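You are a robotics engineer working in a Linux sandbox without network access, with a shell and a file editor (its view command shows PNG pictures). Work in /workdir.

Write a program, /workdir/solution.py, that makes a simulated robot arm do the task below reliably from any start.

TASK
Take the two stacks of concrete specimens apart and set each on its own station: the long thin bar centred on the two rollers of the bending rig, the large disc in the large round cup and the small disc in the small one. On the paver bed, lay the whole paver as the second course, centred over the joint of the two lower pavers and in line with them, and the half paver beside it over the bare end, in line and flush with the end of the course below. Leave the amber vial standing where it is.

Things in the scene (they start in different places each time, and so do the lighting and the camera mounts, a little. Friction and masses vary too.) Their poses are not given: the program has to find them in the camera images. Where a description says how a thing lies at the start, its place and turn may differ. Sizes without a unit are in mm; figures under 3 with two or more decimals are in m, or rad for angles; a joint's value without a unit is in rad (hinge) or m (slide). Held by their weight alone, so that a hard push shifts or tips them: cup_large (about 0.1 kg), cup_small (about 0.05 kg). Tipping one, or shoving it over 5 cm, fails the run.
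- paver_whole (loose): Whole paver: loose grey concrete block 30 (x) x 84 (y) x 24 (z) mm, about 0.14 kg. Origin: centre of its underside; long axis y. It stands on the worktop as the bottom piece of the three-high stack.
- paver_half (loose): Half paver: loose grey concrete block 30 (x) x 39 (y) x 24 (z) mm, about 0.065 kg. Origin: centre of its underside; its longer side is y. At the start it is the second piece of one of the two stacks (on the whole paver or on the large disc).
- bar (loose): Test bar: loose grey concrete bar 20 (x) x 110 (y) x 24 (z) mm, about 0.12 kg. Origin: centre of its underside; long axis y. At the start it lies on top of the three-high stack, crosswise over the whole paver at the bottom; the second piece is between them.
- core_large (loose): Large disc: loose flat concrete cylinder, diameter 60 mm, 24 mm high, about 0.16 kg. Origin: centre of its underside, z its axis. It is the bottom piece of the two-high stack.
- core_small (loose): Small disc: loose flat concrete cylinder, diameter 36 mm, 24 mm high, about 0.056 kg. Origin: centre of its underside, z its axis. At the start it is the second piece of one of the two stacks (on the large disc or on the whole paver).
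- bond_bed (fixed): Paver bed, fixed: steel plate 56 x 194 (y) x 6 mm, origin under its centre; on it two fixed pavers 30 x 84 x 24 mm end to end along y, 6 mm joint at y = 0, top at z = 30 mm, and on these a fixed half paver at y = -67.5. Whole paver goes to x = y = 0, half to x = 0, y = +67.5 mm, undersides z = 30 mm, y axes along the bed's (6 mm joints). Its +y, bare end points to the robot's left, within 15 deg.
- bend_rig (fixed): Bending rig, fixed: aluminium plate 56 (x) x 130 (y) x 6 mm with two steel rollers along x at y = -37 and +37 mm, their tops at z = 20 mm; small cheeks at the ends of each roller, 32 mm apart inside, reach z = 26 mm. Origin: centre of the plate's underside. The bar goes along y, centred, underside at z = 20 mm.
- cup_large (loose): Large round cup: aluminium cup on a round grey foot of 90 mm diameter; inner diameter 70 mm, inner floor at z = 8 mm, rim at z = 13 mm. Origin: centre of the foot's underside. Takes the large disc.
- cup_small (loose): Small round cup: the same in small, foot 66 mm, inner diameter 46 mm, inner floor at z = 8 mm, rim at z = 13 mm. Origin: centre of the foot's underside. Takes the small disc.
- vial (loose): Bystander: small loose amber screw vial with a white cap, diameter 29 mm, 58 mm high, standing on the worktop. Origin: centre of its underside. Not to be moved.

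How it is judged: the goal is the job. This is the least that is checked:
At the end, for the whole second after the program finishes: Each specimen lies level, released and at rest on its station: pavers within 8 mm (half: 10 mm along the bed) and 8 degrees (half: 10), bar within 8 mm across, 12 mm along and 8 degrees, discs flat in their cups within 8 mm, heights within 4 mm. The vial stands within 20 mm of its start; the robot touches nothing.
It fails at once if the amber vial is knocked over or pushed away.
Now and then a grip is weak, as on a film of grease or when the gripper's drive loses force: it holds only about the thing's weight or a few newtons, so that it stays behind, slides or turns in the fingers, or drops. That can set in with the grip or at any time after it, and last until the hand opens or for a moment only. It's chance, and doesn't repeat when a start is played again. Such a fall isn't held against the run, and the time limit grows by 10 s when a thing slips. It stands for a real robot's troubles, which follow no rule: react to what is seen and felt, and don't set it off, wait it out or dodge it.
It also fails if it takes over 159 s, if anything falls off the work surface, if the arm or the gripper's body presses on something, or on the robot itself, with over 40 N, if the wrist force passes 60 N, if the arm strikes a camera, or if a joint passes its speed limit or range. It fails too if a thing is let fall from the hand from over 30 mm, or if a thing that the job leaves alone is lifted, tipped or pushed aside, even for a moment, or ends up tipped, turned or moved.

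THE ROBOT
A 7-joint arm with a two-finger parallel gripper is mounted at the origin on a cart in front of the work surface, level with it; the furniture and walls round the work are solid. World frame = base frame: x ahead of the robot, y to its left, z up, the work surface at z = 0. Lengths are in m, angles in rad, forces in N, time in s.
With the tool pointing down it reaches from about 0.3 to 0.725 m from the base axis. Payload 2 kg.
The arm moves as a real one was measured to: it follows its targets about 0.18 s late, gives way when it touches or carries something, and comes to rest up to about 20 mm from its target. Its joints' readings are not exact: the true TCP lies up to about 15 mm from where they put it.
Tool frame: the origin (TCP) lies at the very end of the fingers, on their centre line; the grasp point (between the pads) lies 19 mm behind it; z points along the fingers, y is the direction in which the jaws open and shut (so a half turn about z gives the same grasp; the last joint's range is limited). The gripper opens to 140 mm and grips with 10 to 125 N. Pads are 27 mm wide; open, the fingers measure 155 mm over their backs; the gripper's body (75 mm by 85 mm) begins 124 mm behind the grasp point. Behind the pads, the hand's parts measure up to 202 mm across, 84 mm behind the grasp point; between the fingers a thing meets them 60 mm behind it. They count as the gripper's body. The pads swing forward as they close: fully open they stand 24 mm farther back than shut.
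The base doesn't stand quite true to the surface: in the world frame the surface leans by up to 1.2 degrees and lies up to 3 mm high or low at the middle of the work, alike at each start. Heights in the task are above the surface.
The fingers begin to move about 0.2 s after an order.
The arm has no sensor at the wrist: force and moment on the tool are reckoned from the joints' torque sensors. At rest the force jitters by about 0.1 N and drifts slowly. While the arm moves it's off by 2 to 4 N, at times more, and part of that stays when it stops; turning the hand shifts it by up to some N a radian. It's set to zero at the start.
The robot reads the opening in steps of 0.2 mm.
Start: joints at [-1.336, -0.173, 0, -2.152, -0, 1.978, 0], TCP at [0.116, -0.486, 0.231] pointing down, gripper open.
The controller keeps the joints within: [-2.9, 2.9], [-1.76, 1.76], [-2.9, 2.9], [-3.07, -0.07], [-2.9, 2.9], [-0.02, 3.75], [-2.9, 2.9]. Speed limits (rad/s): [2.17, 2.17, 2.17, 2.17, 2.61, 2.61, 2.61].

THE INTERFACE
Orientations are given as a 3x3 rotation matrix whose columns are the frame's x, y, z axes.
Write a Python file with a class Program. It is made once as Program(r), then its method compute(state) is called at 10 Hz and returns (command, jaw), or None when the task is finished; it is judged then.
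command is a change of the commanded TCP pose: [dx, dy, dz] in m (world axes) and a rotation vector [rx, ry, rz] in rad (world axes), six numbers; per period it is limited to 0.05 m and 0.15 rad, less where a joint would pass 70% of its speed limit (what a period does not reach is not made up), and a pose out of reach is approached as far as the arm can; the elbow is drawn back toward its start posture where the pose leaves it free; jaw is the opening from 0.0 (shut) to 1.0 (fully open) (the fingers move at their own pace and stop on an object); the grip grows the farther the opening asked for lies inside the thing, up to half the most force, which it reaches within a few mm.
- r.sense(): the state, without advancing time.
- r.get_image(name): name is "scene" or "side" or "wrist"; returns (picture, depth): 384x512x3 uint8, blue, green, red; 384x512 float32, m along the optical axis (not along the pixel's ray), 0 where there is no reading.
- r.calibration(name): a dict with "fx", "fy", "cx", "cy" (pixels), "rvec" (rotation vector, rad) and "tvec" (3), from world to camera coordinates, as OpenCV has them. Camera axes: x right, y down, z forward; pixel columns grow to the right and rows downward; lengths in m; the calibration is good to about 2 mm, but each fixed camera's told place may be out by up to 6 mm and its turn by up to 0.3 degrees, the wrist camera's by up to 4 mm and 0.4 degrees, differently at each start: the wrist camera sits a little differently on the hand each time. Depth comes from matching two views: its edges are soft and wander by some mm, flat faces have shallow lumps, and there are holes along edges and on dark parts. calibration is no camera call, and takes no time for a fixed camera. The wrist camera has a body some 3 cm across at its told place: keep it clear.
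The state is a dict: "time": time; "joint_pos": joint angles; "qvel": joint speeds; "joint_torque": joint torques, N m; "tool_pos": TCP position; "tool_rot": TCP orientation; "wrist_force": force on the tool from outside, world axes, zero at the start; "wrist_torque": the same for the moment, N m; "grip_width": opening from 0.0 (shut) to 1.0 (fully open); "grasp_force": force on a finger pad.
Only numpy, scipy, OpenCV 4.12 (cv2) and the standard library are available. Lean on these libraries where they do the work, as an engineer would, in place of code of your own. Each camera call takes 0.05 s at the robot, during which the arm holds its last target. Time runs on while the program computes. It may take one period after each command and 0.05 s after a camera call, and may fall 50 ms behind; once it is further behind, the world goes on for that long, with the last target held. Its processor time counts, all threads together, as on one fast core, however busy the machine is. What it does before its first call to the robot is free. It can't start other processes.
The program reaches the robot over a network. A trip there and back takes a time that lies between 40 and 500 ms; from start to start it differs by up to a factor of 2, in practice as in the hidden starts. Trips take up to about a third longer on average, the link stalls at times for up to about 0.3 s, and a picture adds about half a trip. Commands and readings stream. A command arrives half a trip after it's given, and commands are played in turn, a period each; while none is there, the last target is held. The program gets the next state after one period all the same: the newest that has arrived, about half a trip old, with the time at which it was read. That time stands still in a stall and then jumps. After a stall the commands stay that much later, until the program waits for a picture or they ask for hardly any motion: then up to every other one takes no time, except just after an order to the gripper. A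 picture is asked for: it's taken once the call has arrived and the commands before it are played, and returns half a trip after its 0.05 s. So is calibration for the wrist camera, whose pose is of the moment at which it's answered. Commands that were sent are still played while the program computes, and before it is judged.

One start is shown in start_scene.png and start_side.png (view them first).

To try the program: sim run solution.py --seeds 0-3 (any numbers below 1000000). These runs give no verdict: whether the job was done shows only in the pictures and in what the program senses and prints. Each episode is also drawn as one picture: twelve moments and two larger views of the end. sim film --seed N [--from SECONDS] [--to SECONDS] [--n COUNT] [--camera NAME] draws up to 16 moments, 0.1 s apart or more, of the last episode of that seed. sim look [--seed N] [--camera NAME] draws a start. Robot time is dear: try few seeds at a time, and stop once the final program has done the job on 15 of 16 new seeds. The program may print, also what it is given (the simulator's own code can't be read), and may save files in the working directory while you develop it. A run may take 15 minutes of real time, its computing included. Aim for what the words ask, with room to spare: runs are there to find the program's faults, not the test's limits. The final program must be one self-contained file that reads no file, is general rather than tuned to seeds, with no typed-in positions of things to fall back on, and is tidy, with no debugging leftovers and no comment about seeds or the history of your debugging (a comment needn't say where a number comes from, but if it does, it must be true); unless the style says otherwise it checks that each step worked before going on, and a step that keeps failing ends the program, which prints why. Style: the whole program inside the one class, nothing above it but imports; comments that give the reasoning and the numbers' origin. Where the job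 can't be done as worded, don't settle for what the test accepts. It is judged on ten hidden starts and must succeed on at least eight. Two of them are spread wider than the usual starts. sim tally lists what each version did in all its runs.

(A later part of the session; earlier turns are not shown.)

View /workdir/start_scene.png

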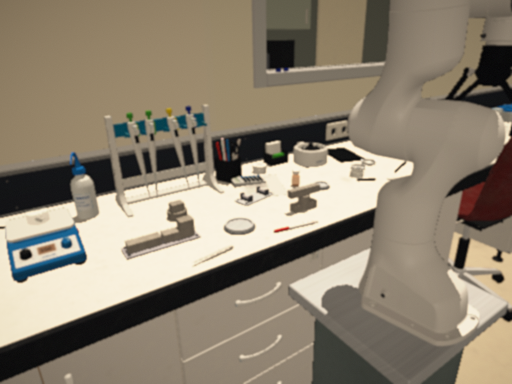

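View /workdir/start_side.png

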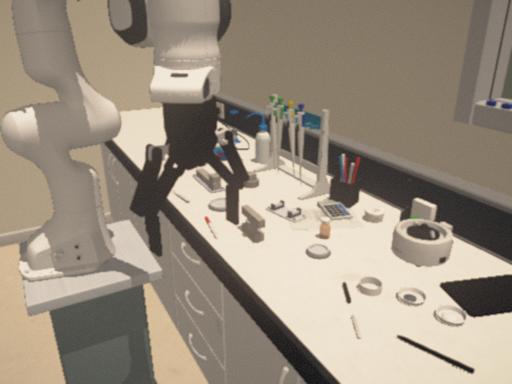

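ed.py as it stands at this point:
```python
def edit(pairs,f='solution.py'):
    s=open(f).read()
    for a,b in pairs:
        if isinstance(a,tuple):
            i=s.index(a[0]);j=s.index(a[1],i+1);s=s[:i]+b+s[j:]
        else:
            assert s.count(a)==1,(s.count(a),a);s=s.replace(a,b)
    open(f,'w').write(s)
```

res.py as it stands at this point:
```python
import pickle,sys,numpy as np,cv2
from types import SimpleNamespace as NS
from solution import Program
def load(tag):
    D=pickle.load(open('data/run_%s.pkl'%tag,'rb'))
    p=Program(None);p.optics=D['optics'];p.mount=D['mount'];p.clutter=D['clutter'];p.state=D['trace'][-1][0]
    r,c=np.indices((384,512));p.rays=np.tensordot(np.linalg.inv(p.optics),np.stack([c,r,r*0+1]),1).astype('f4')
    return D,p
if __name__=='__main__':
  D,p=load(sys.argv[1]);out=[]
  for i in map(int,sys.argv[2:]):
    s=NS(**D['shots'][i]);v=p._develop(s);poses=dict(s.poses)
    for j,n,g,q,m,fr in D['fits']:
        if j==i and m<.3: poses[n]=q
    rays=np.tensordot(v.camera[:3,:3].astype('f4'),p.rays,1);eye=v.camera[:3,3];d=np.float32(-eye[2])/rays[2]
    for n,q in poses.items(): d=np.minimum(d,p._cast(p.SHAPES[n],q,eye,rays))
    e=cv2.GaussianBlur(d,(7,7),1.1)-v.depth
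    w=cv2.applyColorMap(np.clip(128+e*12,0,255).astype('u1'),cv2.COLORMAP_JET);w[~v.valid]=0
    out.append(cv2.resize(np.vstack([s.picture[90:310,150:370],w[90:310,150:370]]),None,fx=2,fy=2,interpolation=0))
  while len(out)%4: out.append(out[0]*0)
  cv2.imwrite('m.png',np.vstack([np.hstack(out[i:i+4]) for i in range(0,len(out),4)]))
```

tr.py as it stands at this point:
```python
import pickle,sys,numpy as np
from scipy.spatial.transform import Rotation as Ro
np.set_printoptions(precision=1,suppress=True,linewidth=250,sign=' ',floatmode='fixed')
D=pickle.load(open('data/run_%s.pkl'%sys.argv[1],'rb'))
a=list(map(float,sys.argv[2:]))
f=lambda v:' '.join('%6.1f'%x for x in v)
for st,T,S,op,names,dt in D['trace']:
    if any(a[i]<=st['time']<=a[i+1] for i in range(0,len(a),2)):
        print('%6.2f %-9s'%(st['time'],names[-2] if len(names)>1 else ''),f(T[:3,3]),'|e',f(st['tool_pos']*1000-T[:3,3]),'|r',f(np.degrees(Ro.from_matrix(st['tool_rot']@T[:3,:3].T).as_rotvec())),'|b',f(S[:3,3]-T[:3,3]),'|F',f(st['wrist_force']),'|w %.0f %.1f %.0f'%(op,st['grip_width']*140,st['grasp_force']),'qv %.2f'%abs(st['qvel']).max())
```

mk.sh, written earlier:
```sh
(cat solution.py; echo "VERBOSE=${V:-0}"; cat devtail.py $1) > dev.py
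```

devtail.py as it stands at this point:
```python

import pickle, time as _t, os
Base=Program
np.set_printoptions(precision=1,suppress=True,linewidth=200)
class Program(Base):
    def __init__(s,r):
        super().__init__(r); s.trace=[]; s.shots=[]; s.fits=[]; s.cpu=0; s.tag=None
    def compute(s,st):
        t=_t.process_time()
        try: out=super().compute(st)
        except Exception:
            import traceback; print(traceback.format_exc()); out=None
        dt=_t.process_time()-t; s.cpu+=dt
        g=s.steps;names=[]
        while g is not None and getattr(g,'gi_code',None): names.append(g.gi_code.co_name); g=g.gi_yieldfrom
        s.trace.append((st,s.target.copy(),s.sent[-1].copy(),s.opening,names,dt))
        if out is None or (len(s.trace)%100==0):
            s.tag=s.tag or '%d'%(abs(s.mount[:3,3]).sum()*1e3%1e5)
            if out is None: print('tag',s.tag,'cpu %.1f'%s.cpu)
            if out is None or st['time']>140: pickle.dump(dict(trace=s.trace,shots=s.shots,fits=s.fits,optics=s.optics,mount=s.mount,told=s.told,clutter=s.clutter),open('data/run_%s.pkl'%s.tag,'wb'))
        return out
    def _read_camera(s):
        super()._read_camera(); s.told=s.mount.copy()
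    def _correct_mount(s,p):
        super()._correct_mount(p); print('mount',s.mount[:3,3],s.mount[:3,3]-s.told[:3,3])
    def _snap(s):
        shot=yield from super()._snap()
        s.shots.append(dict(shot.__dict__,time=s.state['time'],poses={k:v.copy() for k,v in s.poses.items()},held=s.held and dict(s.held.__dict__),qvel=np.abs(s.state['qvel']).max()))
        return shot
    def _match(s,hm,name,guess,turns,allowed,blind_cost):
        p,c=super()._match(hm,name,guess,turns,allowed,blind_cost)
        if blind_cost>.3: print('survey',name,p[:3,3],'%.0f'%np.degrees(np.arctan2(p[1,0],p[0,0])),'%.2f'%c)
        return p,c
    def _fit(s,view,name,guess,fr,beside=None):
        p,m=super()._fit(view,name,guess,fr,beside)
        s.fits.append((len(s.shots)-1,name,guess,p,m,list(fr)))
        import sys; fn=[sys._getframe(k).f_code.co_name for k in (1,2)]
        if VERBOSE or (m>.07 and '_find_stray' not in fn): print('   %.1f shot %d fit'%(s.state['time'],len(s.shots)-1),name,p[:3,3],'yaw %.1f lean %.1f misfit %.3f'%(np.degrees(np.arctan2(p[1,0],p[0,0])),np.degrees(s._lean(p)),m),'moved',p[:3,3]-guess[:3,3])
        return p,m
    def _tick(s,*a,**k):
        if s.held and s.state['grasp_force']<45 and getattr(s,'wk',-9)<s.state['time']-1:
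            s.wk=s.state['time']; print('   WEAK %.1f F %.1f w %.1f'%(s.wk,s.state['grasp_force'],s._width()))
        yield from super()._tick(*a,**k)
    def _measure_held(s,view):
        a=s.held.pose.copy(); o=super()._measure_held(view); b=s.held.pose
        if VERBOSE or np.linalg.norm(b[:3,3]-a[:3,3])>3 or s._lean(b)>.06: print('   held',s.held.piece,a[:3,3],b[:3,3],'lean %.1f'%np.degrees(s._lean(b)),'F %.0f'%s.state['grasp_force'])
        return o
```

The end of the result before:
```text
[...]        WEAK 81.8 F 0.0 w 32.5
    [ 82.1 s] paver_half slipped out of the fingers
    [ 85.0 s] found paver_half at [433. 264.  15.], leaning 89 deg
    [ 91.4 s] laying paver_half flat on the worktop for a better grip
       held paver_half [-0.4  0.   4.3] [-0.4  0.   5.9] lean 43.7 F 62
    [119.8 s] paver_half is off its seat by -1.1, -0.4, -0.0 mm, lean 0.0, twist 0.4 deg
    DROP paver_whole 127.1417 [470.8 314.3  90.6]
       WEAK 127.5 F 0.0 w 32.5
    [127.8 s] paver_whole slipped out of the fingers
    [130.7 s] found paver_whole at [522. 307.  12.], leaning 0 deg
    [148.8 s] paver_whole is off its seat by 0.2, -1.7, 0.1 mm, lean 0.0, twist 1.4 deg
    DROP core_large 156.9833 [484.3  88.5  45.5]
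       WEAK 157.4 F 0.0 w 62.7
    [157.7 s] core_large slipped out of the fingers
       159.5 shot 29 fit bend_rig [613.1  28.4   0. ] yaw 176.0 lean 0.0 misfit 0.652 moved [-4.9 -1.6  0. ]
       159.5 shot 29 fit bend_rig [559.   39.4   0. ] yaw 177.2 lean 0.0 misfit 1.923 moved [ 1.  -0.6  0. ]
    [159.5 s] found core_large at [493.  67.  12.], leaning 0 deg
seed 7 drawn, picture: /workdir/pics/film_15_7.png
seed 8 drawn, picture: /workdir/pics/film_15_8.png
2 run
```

```bash
cd /workdir; cat > w.py <<'E'
import pickle,glob,cv2,numpy as np
from scipy.spatial.transform import Rotation as Ro
log,shots=pickle.load(open(glob.glob('data/probe*')[0],'rb'))
def cloud(i):
    n,im,d,c,st=shots[i]
    Rc=Ro.from_rotvec(c['rvec']).as_matrix();pc=-Rc.T@c['tvec']
    v,u=np.mgrid[:384,:512];ok=(cv2.morphologyEx(d,cv2.MORPH_GRADIENT,np.ones((3,3)))<.03)&(d>0)
    return (np.dstack([(u-c['cx'])/c['fx']*d,(v-c['cy'])/c['fy']*d,d])@Rc+pc)[ok]
o=np.full((600,1800,3),255,'u1')
for i,col in((1,(0,0,0)),(7,(0,0,255)),(0,(255,0,0)),(6,(0,160,0))):
    st=shots[i][4];P=(cloud(i)-st['tool_pos'])@st['tool_rot']*1000;P=P[(abs(P[:,:2]).max(1)<140)&(P[:,2]>-400)&(P[:,2]<-100)]
    for k,(a,b) in enumerate(((0,2),(1,2))): o[((P[:,2]+400)*2).astype(int).clip(0,599),(P[:,a]*2+300+600*k).astype(int)]=col
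    Q=P[(P[:,2]>-305)&(P[:,2]<-235)];o[(Q[:,1]*2+300).astype(int),(Q[:,0]*2+1500).astype(int)]=col
o[::100,::3]=o[::3,::100]=128
D=pickle.load(open('data/run_17598.pkl','rb'));H=D['clutter']
w=cv2.applyColorMap(np.clip(H/320*255,0,255).astype('u1'),cv2.COLORMAP_TURBO);w[0::50,::3]=255;w[::3,30::50]=255
cv2.imwrite('m.png',np.vstack([o,cv2.resize(w,(1800,873),interpolation=0)]))
for y in range(-100,400,20):
    c=H[:,(y+660)//2-5:(y+660)//2+5].max(1);print(y,[(int(200+2*np.argmax(c>h)) if (c>h).any() else 0) for h in(60,110,160,200,240,260,280,300)])
E
python3 w.py; sim film --seed 3 --from 56 --to 62.6 --n 4 --camera side
```

View /workdir/m.png

View /workdir/pics/film_13_3.png

```text
-100 [774, 778, 834, 834, 834, 834, 834, 834]
-80 [756, 756, 834, 834, 834, 834, 834, 834]
-60 [754, 754, 834, 834, 834, 834, 834, 834]
-40 [792, 792, 834, 834, 834, 834, 834, 834]
-20 [834, 834, 834, 834, 834, 834, 834, 834]
0 [750, 750, 750, 752, 834, 834, 834, 834]
20 [728, 730, 730, 730, 734, 744, 834, 834]
40 [718, 718, 718, 718, 728, 740, 834, 834]
60 [724, 724, 724, 724, 730, 736, 834, 834]
80 [714, 718, 718, 722, 730, 834, 834, 834]
100 [682, 682, 682, 682, 682, 688, 834, 834]
120 [684, 684, 684, 684, 684, 688, 834, 834]
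140 [696, 696, 696, 698, 700, 714, 834, 834]
160 [688, 688, 688, 688, 688, 700, 834, 834]
180 [688, 688, 688, 688, 688, 700, 834, 834]
200 [726, 726, 726, 728, 728, 738, 834, 834]
220 [688, 688, 688, 688, 688, 690, 722, 834]
240 [680, 680, 680, 680, 680, 680, 834, 834]
260 [696, 696, 698, 698, 708, 738, 834, 834]
280 [674, 674, 674, 674, 674, 682, 834, 834]
300 [686, 686, 686, 686, 686, 688, 834, 834]
320 [736, 736, 736, 736, 736, 740, 834, 834]
340 [736, 736, 736, 736, 736, 738, 746, 834]
360 [742, 742, 746, 834, 834, 834, 834, 834]
380 [834, 834, 834, 834, 834, 834, 834, 834]
picture: /workdir/pics/part_1_3.png
```

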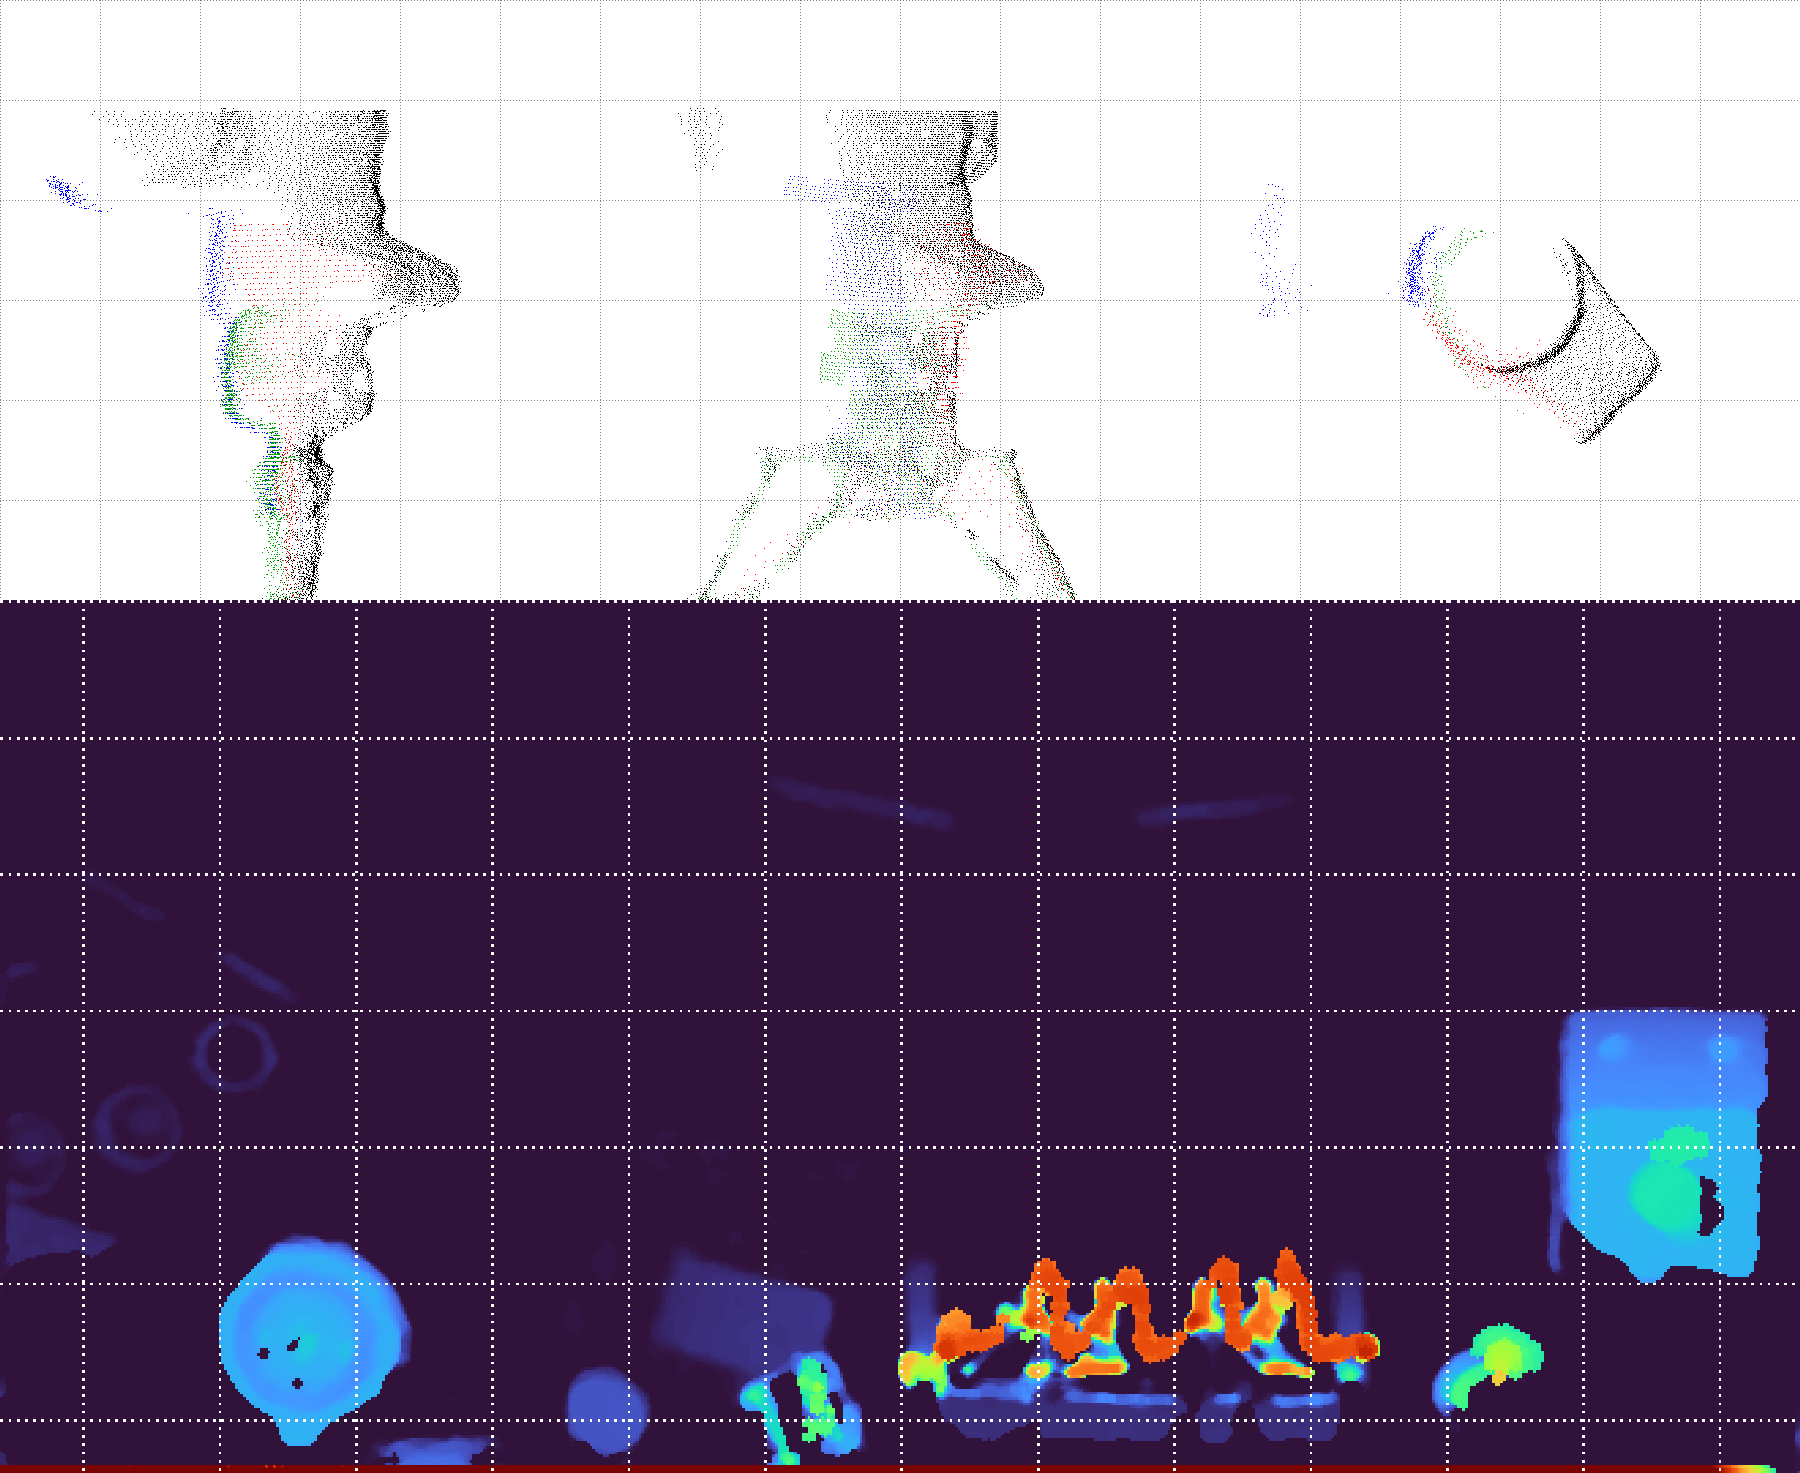

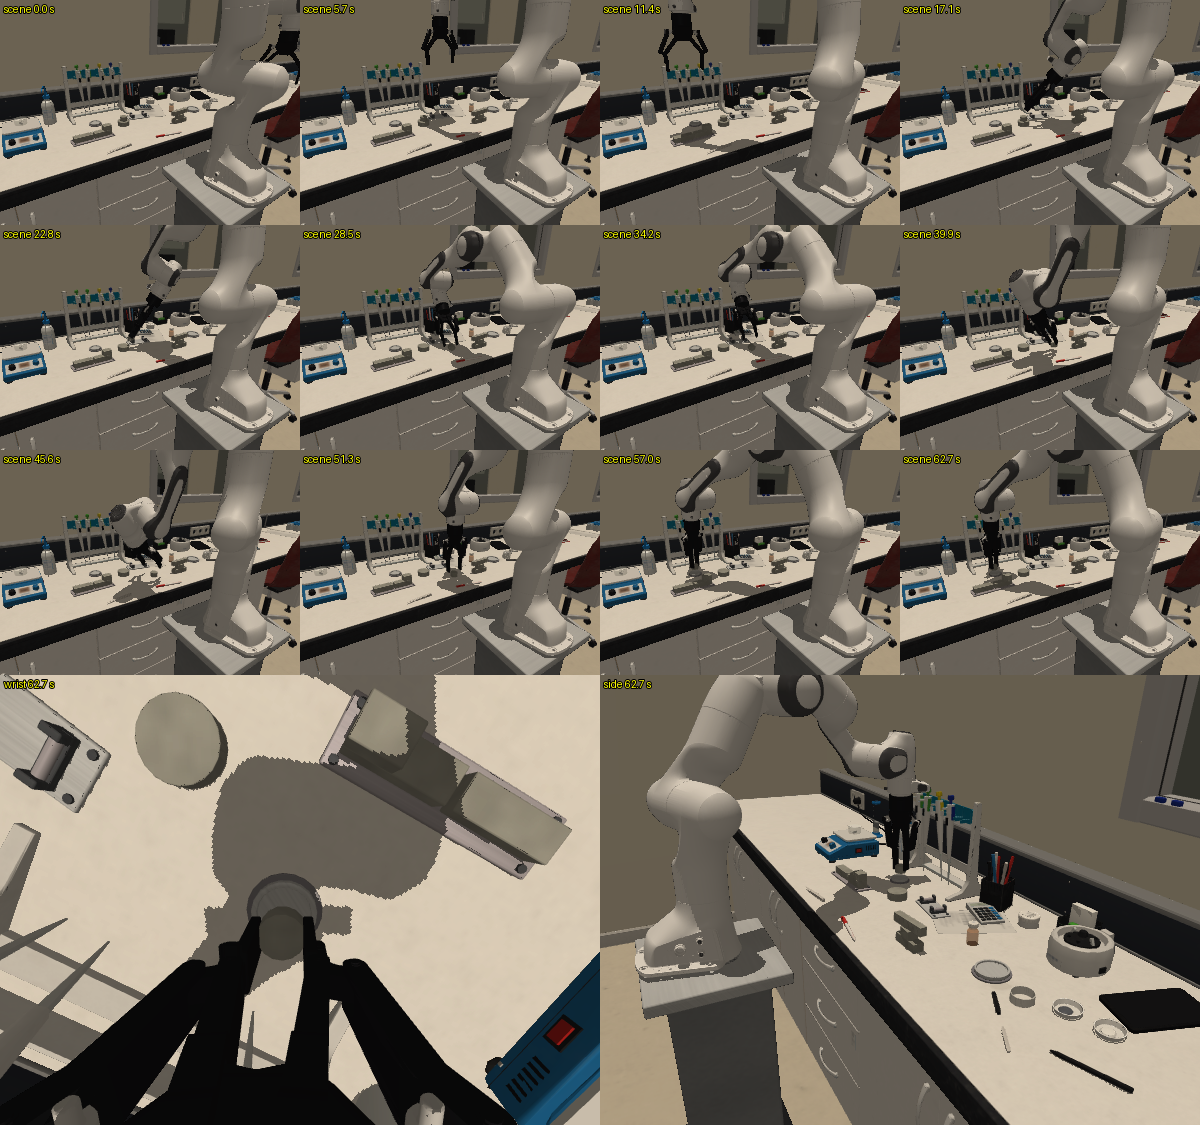

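```bash
cd /workdir; python3 - <<'E'
from ed import edit
edit([(("        if out is None or (len","        return out"),'''        s.tag=s.tag or (len(s.shots)>3 and '%d'%(abs(s.mount[:3,3]).sum()*1e3%1e5))
        hot=np.linalg.norm(st['wrist_force'])>17 and len(s.trace)>getattr(s,'lastd',0)+20
        if hot: s.lastd=len(s.trace); print('   FORCE %.1f'%st['time'],st['wrist_force'],names[-3:],s.target[:3,3],'tag',s.tag)
        if out is None: print('tag',s.tag,'cpu %.1f'%s.cpu)
        if out is None or (hot and np.linalg.norm(st['wrist_force'])>22): pickle.dump(dict(trace=s.trace,shots=s.shots,fits=s.fits,optics=s.optics,mount=s.mount,told=s.told,clutter=s.clutter,extra=getattr(s,'extra',None),tall=getattr(s,'tall',None)),open('data/run_%s.pkl'%s.tag,'wb'))
'''),
("        super()._read_camera(); ","        s.extra=[(s.r.get_image(n),s.r.calibration(n)) for n in ('scene','side')] if VERBOSE>=0 and EXTRA else None\n        super()._read_camera(); "),
("Base=Program","Base=Program;EXTRA=0")],'devtail.py')
E
sh mk.sh; echo EXTRA=1 >> dev.py; sim run dev.py --seeds 6
```

```text
seed 6: ran (138.3 s, 4.85 s of it while the program computed)
  peaks (forces smoothed over 0.04 s; joint_speed as a share of its limit): {'wrist_N': 36.07, 'joint_speed': 0.59}
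  printed:
    mount [ -82.2  -12.5 -218.9] [-0.7  1.   5.6]
    survey bond_bed [598. -50.   0.] -5 0.07
    survey bar [658. 210.  60.] 0 0.28
    survey bend_rig [ 526. -250.    0.] 172 0.06
    survey vial [486.  40.   0.] 0 0.28
    survey core_large [ 616. -312.   12.] 0 0.08
    survey cup_large [490. 252.   0.] 0 0.03
    survey cup_small [ 382. -446.    0.] 0 0.02
       16.0 shot 3 fit core_small [ 617.1 -303.3   35.9] yaw -0.0 lean 3.3 misfit 0.297 moved [-0.9 -1.3 -0.1]
    [ 28.7 s] paver_half is off its seat by 0.3, -2.6, -0.6 mm, lean 0.0, twist 1.2 deg
       FORCE 35.8 [ 7.7 16.3 -4. ] ['_move', '_tick', '_tick'] [610.1  63.3  96. ] tag 13611
    [ 36.3 s] the hand ran into something
    [ 37.6 s] the hand ran into something
    [ 44.7 s] bar is off its seat by 0.4, 0.4, -0.4 mm, lean 0.0, twist 1.5 deg
       FORCE 49.2 [  3.6 -19.6  -1.4] ['_move', '_tick', '_tick'] [651.9 212.6  92.7] tag 13611
    [ 49.7 s] the hand ran into something
       51.6 shot 11 fit paver_whole [655.2 211.3  14.1] yaw 172.1 lean 1.6 misfit 0.466 moved [1.2 1.3 2.1]
       51.6 shot 11 fit paver_whole [655.2 211.3  14.1] yaw 172.1 lean 1.6 misfit 0.466 moved [1.2 1.3 2.1]
    [ 51.6 s] found core_small at [654. 211.  36.], leaning 0 deg
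       held core_small [-2.3  0.  -2. ] [-1.8  0.  -1.8] lean 24.5 F 63
    [ 68.5 s] core_small is off its seat by 0.9, -0.2, -0.4 mm, lean 0.0, twist 0.0 deg
       FORCE 75.5 [-11.6  -7.   10.9] ['_settle', '_tick', '_tick'] [652.  212.7  41.3] tag 13611
    [ 76.5 s] the arm stays 12 mm from its target
    [ 79.7 s] found paver_whole at [653. 212.  12.], leaning 0 deg
       87.7 shot 18 fit paver_whole [597.2 -38.   85.5] yaw 177.0 lean 2.1 misfit 0.204 moved [0.1 1.9 0. ]
       87.7 shot 18 fit paver_whole [597.2 -38.1  85.4] yaw 177.0 lean 2.3 misfit 0.213 moved [-0.  -0.4 -0.6]
       87.7 shot 18 fit paver_whole [597.2 -38.2  85.3] yaw 177.0 lean 2.7 misfit 0.228 moved [ 0.2  3.9 -0.2]
       87.7 shot 18 fit paver_whole [597.5 -33.6  80. ] yaw 177.0 lean 12.4 misfit 0.742 moved [ 0.2  1.7 -7.7]
       87.7 shot 18 fit paver_whole [597.2 -38.2  85.5] yaw 177.0 lean 2.5 misfit 0.296 moved [ 0.4  6.7 -1.1]
       held paver_whole [-0.4  0.   7.5] [-0.4  0.   7.5] lean 11.5 F 59
    [ 87.7 s] paver_whole is not seen clearly
       88.6 shot 19 fit paver_whole [595.6 -41.9  85.4] yaw 176.6 lean 1.8 misfit 0.206 moved [ 0.1  1.8 -0. ]
       88.6 shot 19 fit paver_whole [595.6 -41.9  85.5] yaw 176.6 lean 1.9 misfit 0.212 moved [-0.  -0.4 -0.5]
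       88.6 shot 19 fit paver_whole [595.6 -42.   85.3] yaw 176.6 lean 2.4 misfit 0.235 moved [ 0.2  3.9 -0.2]
       88.6 shot 19 fit paver_whole [595.2 -47.5  86.2] yaw 176.6 lean 12.0 misfit 0.695 moved [-0.5 -8.4 -1.5]
       88.6 shot 19 fit paver_whole [595.6 -42.   85.4] yaw 176.6 lean 2.3 misfit 0.298 moved [ 0.4  6.6 -1.1]
       held paver_whole [-0.4  0.   7.5] [-0.4  0.   7.5] lean 11.5 F 59
    [ 88.6 s] paver_whole is not seen clearly
       89.3 shot 20 fit paver_whole [595.8 -41.6  86.6] yaw 176.6 lean 1.9 misfit 0.213 moved [ 0.1  1.6 -0. ]
       89.3 shot 20 fit paver_whole [595.8 -41.6  86.5] yaw 176.6 lean 2.3 misfit 0.230 moved [-0.  -0.5 -0.7]
       89.3 shot 20 fit paver_whole [595.8 -41.6  86.6] yaw 176.6 lean 2.2 misfit 0.239 moved [ 0.2  3.9 -0.1]
       89.3 shot 20 fit paver_whole [595.7 -43.8  85.2] yaw 176.6 lean 1.1 misfit 0.429 moved [-0.3 -5.1 -3.8]
       89.3 shot 20 fit paver_whole [595.8 -41.4  87. ] yaw 176.6 lean 1.8 misfit 0.303 moved [ 0.4  6.9 -0.8]
       held paver_whole [-0.4  0.   7.5] [-0.4  0.   7.5] lean 11.5 F 59
    [ 89.3 s] paver_whole is not seen clearly
    [ 96.5 s] paver_whole met something before it was down
       97.5 shot 21 fit paver_whole [597.7 -39.   73.9] yaw 176.7 lean 1.3 misfit 0.205 moved [0.1 1.8 0. ]
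       97.5 shot 21 fit paver_whole [597.7 -39.   73.9] yaw 176.7 lean 1.3 misfit 0.221 moved [-0.  -0.3 -0.6]
       97.5 shot 21 fit paver_whole [597.7 -39.   73.9] yaw 176.7 lean 1.4 misfit 0.228 moved [0.2 4.1 0. ]
       97.5 shot 21 fit paver_whole [597.6 -40.1  75.3] yaw 176.7 lean 5.7 misfit 0.442 moved [-0.2 -3.7 -1. ]
       97.5 shot 21 fit paver_whole [597.5 -41.3  74. ] yaw 176.7 lean 1.5 misfit 0.395 moved [ 0.3  4.6 -0.9]
       held paver_whole [-0.4  0.   7.5] [-0.4  0.   7.5] lean 11.5 F 59
    [ 97.5 s] paver_whole is not seen clearly
       98.3 shot 22 fit paver_whole [595.9 -37.7  77.9] yaw 176.8 lean 1.1 misfit 0.209 moved [0.1 1.9 0.1]
       98.3 shot 22 fit paver_whole [595.9 -37.8  77.9] yaw 176.8 lean 1.1 misfit 0.218 moved [-0.  -0.3 -0.6]
       98.3 shot 22 fit paver_whole [595.9 -37.8  77.8] yaw 176.8 lean 1.1 misfit 0.221 moved [0.2 4.  0. ]
       98.3 shot 22 fit paver_whole [596.  -36.4  80.2] yaw 176.8 lean 36.0 misfit 0.984 moved [-0.1 -1.3 -0.1]
       98.3 shot 22 fit paver_whole [595.9 -37.8  78. ] yaw 176.8 lean 1.1 misfit 0.279 moved [ 0.4  6.8 -0.8]
       held paver_whole [-0.4  0.   7.5] [-0.4  0.   7.5] lean 11.5 F 59
    [ 98.3 s] paver_whole is not seen clearly
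       99.1 shot 23 fit paver_whole [596.1 -37.7  83.3] yaw 176.9 lean 1.0 misfit 0.207 moved [0.1 1.7 0.1]
       99.1 shot 23 fit paver_whole [596.1 -37.8  83.4] yaw 176.9 lean 1.0 misfit 0.219 moved [-0.  -0.5 -0.5]
       99.1 shot 23 fit paver_whole [596.1 -37.9  83.3] yaw 176.9 lean 1.0 misfit 0.238 moved [0.2 3.8 0.1]
       99.1 shot 23 fit paver_whole [596.1 -37.7  83.4] yaw 176.9 lean 5.6 misfit 0.368 moved [-0.1 -2.7 -2.2]
       99.1 shot 23 fit paver_whole [596.1 -38.4  83.2] yaw 176.9 lean 1.0 misfit 0.320 moved [ 0.3  6.1 -1. ]
       held paver_whole [-0.4  0.   7.5] [-0.4  0.   7.5] lean 11.5 F 59
    [ 99.1 s] paver_whole is not seen clearly
    [109.2 s] paver_whole is off its seat by -5.2, -0.1, -0.6 mm, lean 0.0, twist 2.4 deg
    [120.3 s] paver_whole is off its seat by 2.5, -1.3, -0.5 mm, lean 0.0, twist 0.6 deg
    [136.8 s] core_large is off its seat by -0.4, -1.8, -0.3 mm, lean 0.0, twist 0.0 deg
    [136.8 s] all five pieces were seen lying on their stations
    tag 13611 cpu 6.0
seed 6 drawn, picture: /workdir/pics/film_16_6.png
1 run
```

```bash
cd /workdir; python3 res.py 13611 18 21; mv m.png m2.png; cat > reg.py <<'E'
from res import *
from scipy.spatial import cKDTree
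np.set_printoptions(precision=1,suppress=True)
D,p=load('13611')
def sharp(d,t): return (cv2.morphologyEx(d,cv2.MORPH_GRADIENT,np.ones((3,3)))<t)&(d>0)
def wc(ix):
    o=[]
    for i in ix:
        v=p._develop(NS(**D['shots'][i]));o.append(v.points[v.valid&sharp(v.depth,25)])
    return np.vstack(o)
W=wc((0,1,2));W=W[(W[:,0]>305)&(W[:,0]<820)]
o=np.full((700,1500,3),255,'u1')
def draw(P,col):
    P=P[(P[:,2]>110)&(P[:,0]>600)&(P[:,0]<820)&(P[:,1]>-100)&(P[:,1]<400)&(P[:,2]<320)]
    Q=P[P[:,2]>230];o[((Q[:,0]-600)*2).astype(int),((Q[:,1]+100)*2).astype(int)]=col
    o[(699-P[:,2]*2).astype(int),((P[:,0]-600)*2+1000).astype(int)]=col
tree=cKDTree(W[W[:,2]>15])
for ((im,d),c),col in zip(D['extra'],((0,0,255),(255,0,0))):
    p.r=NS(calibration=lambda n:c);K,cam=p._calibration('');P=p._apply(cam,(p._pixel_rays(K)*d*1000)[:,sharp(d,.03)].T)
    P=P[(P[:,0]>305)&(P[:,0]<800)&(abs(P[:,1])<660)]
    A=np.c_[P[:,:2]-(500,0),np.ones(len(P))];k=np.zeros(3)
    for b in(15,8,5,3): m=abs(P[:,2]-A@k)<b;k=np.linalg.lstsq(A[m],P[m,2],rcond=None)[0]
    P=(P-(500,0,k[2]))@p._swing((-k[0],-k[1],1),(0,0,1)).T+(500,0,0)
    for nm,m in(('low',(P[:,2]>15)&(P[:,2]<110)),('tall',P[:,2]>150),('all',P[:,2]>15)):
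        Q=P[m];s=np.zeros(3)
        for b in(25,20,15,12,10,8,8,6,6,6):
            dd,ii=tree.query(Q+s,distance_upper_bound=b);ok=dd<b;s[:2]+=(tree.data[ii[ok]]-Q[ok]-s).mean(0)[:2]*1.5
        print(k*[1000,1000,1],nm,len(Q),ok.sum(),s)
    draw(P+s,col)
draw(W,(0,0,0));draw(wc((6,7,10,11,15,16)),(0,180,0))
o[::100,::3]=o[::3,::100]=128
cv2.imwrite('m.png',o)
for i,s in enumerate(D['shots']): print(i,'%.0f'%s['time'],s['tool'][:3,3],end='; ')
E
python3 reg.py; python3 tr.py 13611 35 36.6 48.8 49.9 74.5 76.5 | cut -c1-66,118-
```

View /workdir/m.png

View /workdir/m2.png

```text
[24.6  4.   9.9] low 6439 5088 [ 17.2 -15.1   0. ]
[24.6  4.   9.9] tall 1089 442 [  9.  -24.1   0. ]
[24.6  4.   9.9] all 7719 5524 [ 16.6 -16.8   0. ]
[27.4  4.8  5.6] low 3480 2273 [-0.8 -6.2  0. ]
[27.4  4.8  5.6] tall 477 163 [-3.4 -5.3  0. ]
[27.4  4.8  5.6] all 4030 2464 [-1.1 -6.3  0. ]
0 5 [ 539.6 -288.7  284.7]; 1 8 [571.1  -4.3 289.9]; 2 11 [538.7 289.8 287. ]; 3 16 [ 610.2 -304.    92.2]; 4 17 [ 610.7 -303.4   91.9]; 5 23 [600.2  18.6  88.2]; 6 29 [602.8  23.6  87.1]; 7 31 [648.3 212.2 113.1]; 8 41 [ 524.5 -248.4   61.9]; 9 45 [ 529.4 -244.6   77.5]; 10 48 [645.2 206.4  92. ]; 11 52 [588.7 240.1 159.6]; 12 54 [648.3 222.2  94.9]; 13 63 [ 386.  -438.4   50.3]; 14 69 [ 384.8 -439.4   64.3]; 15 73 [646.5 210.5  65. ]; 16 80 [583.6 209.  115.9]; 17 82 [637.7 211.9  74.4]; 18 88 [593.7 -39.8 100.1]; 19 89 [592.1 -43.6 100.1]; 20 89 [592.3 -43.2 101.4]; 21 97 [594.5 -41.1  88.3]; 22 98 [592.7 -39.7  93.2]; 23 99 [592.7 -39.6  98.3]; 24 109 [593.3 -37.8  90.6]; 25 114 [598.  -43.9  86.5]; 26 120 [599.  -42.9  89.7]; 27 123 [ 610.6 -308.9   63.8]; 28 131 [481.7 252.9  46.7]; 29 137 [490.6 264.2  64.4];  35.08 _tick      646.3  195.8   97.5 |e   10.6   16.6  -25.7 |r  .2   -1.3   -1.9 |w 6 16.4 63 qv 0.07
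 35.17 _tick      642.9  183.4   97.4 |e   13.6   29.2  -19.9 |r  .4   -0.2   -2.3 |w 6 16.4 63 qv 0.11
 35.28 _tick      638.8  168.4   97.2 |e   17.9   43.1  -12.5 |r  .7   -0.0   -2.0 |w 6 16.4 63 qv 0.10
 35.38 _tick      634.0  150.9   97.0 |e   24.1   57.1   -7.5 |r  .5    2.0   -1.7 |w 6 16.4 63 qv 0.09
 35.48 _tick      628.7  131.4   96.8 |e   28.8   69.1   -5.5 |r  .8    1.6   -1.0 |w 6 16.4 63 qv 0.16
 35.58 _tick      622.9  110.1   96.5 |e   31.4   79.7   -5.6 |r  .8    0.9   -2.1 |w 6 16.4 63 qv 0.24
 35.67 _tick      616.6   87.3   96.3 |e   33.2   86.8   -6.3 |r  .1   -0.2   -1.2 |w 6 16.4 63 qv 0.32
 35.78 _tick      610.1   63.3   96.0 |e   39.6  109.6   -7.1 |r  .7   16.3   -4.0 |w 6 16.4 63 qv 0.28
 35.88 _tick      647.5  172.6   97.1 |e    0.0    0.0  -10.0 |r  .6   24.9   -3.7 |w 6 16.4 63 qv 0.29
 35.98 _tick      642.1  172.1   96.0 |e    0.0    0.0  -10.0 |r  .1   33.4   -5.6 |w 6 16.4 63 qv 0.34
 36.08 _tick      633.6  167.0   95.2 |e    0.0    0.0  -10.0 |r  .8   13.6   -0.4 |w 6 16.4 63 qv 0.49
 36.17 _tick      627.6  126.1   95.8 |e    0.0    0.0  -10.0 |r  .1   -3.1   -2.1 |w 6 16.4 63 qv 0.49
 36.28 _tick      627.7  125.8   97.5 |e    3.2  -23.8   -7.4 |r  .3   -8.2   -2.2 |w 6 16.4 63 qv 0.09
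 36.38 _tick      629.3  122.1   97.4 |e    3.8   -2.9   -4.3 |r  .5   -5.1    0.1 |w 6 16.4 63 qv 0.24
 36.48 _tick      632.6  114.3   97.3 |e   -2.3   30.7   -3.7 |r  .9    4.1   -0.6 |w 6 16.4 63 qv 0.24
 36.58 _tick      637.2  102.8   97.2 |e   -8.3   46.3   -3.9 |r  .6    1.8   -1.4 |w 6 16.4 63 qv 0.05
 48.90 _tick      652.9  212.1   92.8 |e    2.3  -17.6    0.7 |r  .4  -10.8   -1.5 |w 64 64.1 0 qv 1.01
 48.98 _tick      652.5  212.3   92.8 |e    5.2  -22.8    0.0 |r  .2  -11.0   -2.0 |w 64 64.1 0 qv 1.09
 49.10 _tick      652.2  212.5   92.7 |e    8.6  -30.3   -1.6 |r  .8  -14.4   -3.0 |w 64 64.1 0 qv 1.15
 49.19 _tick      651.9  212.6   92.7 |e   11.5  -36.2   -3.3 |r  .6  -19.6   -1.4 |w 64 64.1 0 qv 1.19
 49.30 _tick      666.8  170.0   97.3 |e    0.0    0.0  -10.0 |r  .8  -21.7   -7.1 |w 64 64.1 0 qv 1.19
 49.39 _tick      669.5  165.3   94.6 |e    0.0    0.0  -10.0 |r  .9  -25.3   -8.7 |w 64 64.1 0 qv 1.17
 49.50 _tick      668.3  171.3   90.4 |e    0.0    0.0  -10.0 |r  .1  -15.6  -10.9 |w 64 63.9 0 qv 0.98
 49.59 _tick      661.0  190.9   88.7 |e    0.0    0.0  -10.0 |r  .0    0.2   -3.0 |w 64 64.1 0 qv 0.17
 49.70 _tick      660.8  190.9   94.1 |e    1.9   15.8   -7.6 |r  .1    1.6   -1.6 |w 64 64.1 0 qv 0.68
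 49.79 _tick      660.4  191.1  106.5 |e    5.9   14.9  -15.1 |r  .2    0.5   -0.1 |w 64 64.1 0 qv 0.12
 49.89 _tick      659.8  191.3  119.9 |e    6.8   14.7  -27.4 |r  .6   -5.0    0.3 |w 64 64.1 0 qv 0.12
 74.50 _tick      652.0  212.7   41.3 |e    1.4    1.2   11.1 |r  .6   -5.7    5.7 |w 58 58.1 0 qv 0.05
 74.60 _tick      652.0  212.7   41.3 |e    1.7    1.6   11.0 |r  .7   -5.7    6.2 |w 58 58.1 0 qv 0.05
 74.70 _tick      652.0  212.7   41.3 |e    1.9    1.8   10.9 |r  .8   -6.3    7.3 |w 58 58.1 0 qv 0.05
 74.79 _tick      652.0  212.7   41.3 |e    2.2    2.0   10.9 |r  .1   -6.7    7.2 |w 58 58.1 0 qv 0.05
 74.91 _tick      652.0  212.7   41.3 |e    2.5    2.2   10.8 |r  .4   -7.0    7.6 |w 58 58.1 0 qv 0.06
 75.00 _tick      652.0  212.7   41.3 |e    2.8    2.3   10.7 |r  .3   -7.1    7.9 |w 58 58.1 0 qv 0.05
 75.10 _tick      652.0  212.7   41.3 |e    3.1    2.4   10.6 |r  .6   -6.9    8.6 |w 58 58.1 0 qv 0.05
 75.20 _tick      652.0  212.7   41.3 |e    3.3    2.5   10.6 |r  .2   -7.3    8.7 |w 58 58.1 0 qv 0.05
 75.31 _tick      652.0  212.7   41.3 |e    3.5    2.6   10.5 |r  .8   -7.5    9.7 |w 58 58.1 0 qv 0.04
 75.41 _tick      652.0  212.7   41.3 |e    3.9    2.8   10.4 |r  .1   -6.9   10.2 |w 58 58.1 0 qv 0.04
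 75.50 _tick      652.0  212.7   41.3 |e    4.3    3.0   10.3 |r  .6   -7.0   10.9 |w 58 58.1 0 qv 0.04
 75.61 _tick      652.0  212.7   41.3 |e    4.6    3.1   10.2 |r  .3   -6.6   11.9 |w 58 58.1 0 qv 0.04
 75.70 _tick      652.0  212.7   41.3 |e    4.8    3.2   10.1 |r  .9   -6.6   12.9 |w 58 58.1 0 qv 0.04
 75.80 _tick      652.0  212.7   41.3 |e    5.1    3.4   10.0 |r  .4   -6.7   13.4 |w 58 58.1 0 qv 0.03
 75.91 _tick      652.0  212.7   41.3 |e    5.5    3.5    9.8 |r  .8   -6.7   14.7 |w 58 58.1 0 qv 0.03
 76.00 _tick      652.0  212.7   41.3 |e    5.8    3.6    9.7 |r  .0   -6.5   15.2 |w 58 58.1 0 qv 0.03
 76.10 _tick      652.0  212.7   41.3 |e    6.0    3.8    9.6 |r  .3   -6.3   16.2 |w 58 58.1 0 qv 0.03
 76.21 _tick      652.0  212.7   41.3 |e    6.3    3.9    9.5 |r  .7   -6.3   17.7 |w 58 58.1 0 qv 0.03
 76.30 _tick      652.0  212.7   41.3 |e    6.4    3.9    9.4 |r  .1   -6.4   18.4 |w 58 58.1 0 qv 0.03
 76.41 _tick      652.0  212.7   41.3 |e    6.6    4.0    9.2 |r  .8   -6.5   19.6 |w 58 58.1 0 qv 0.03
```

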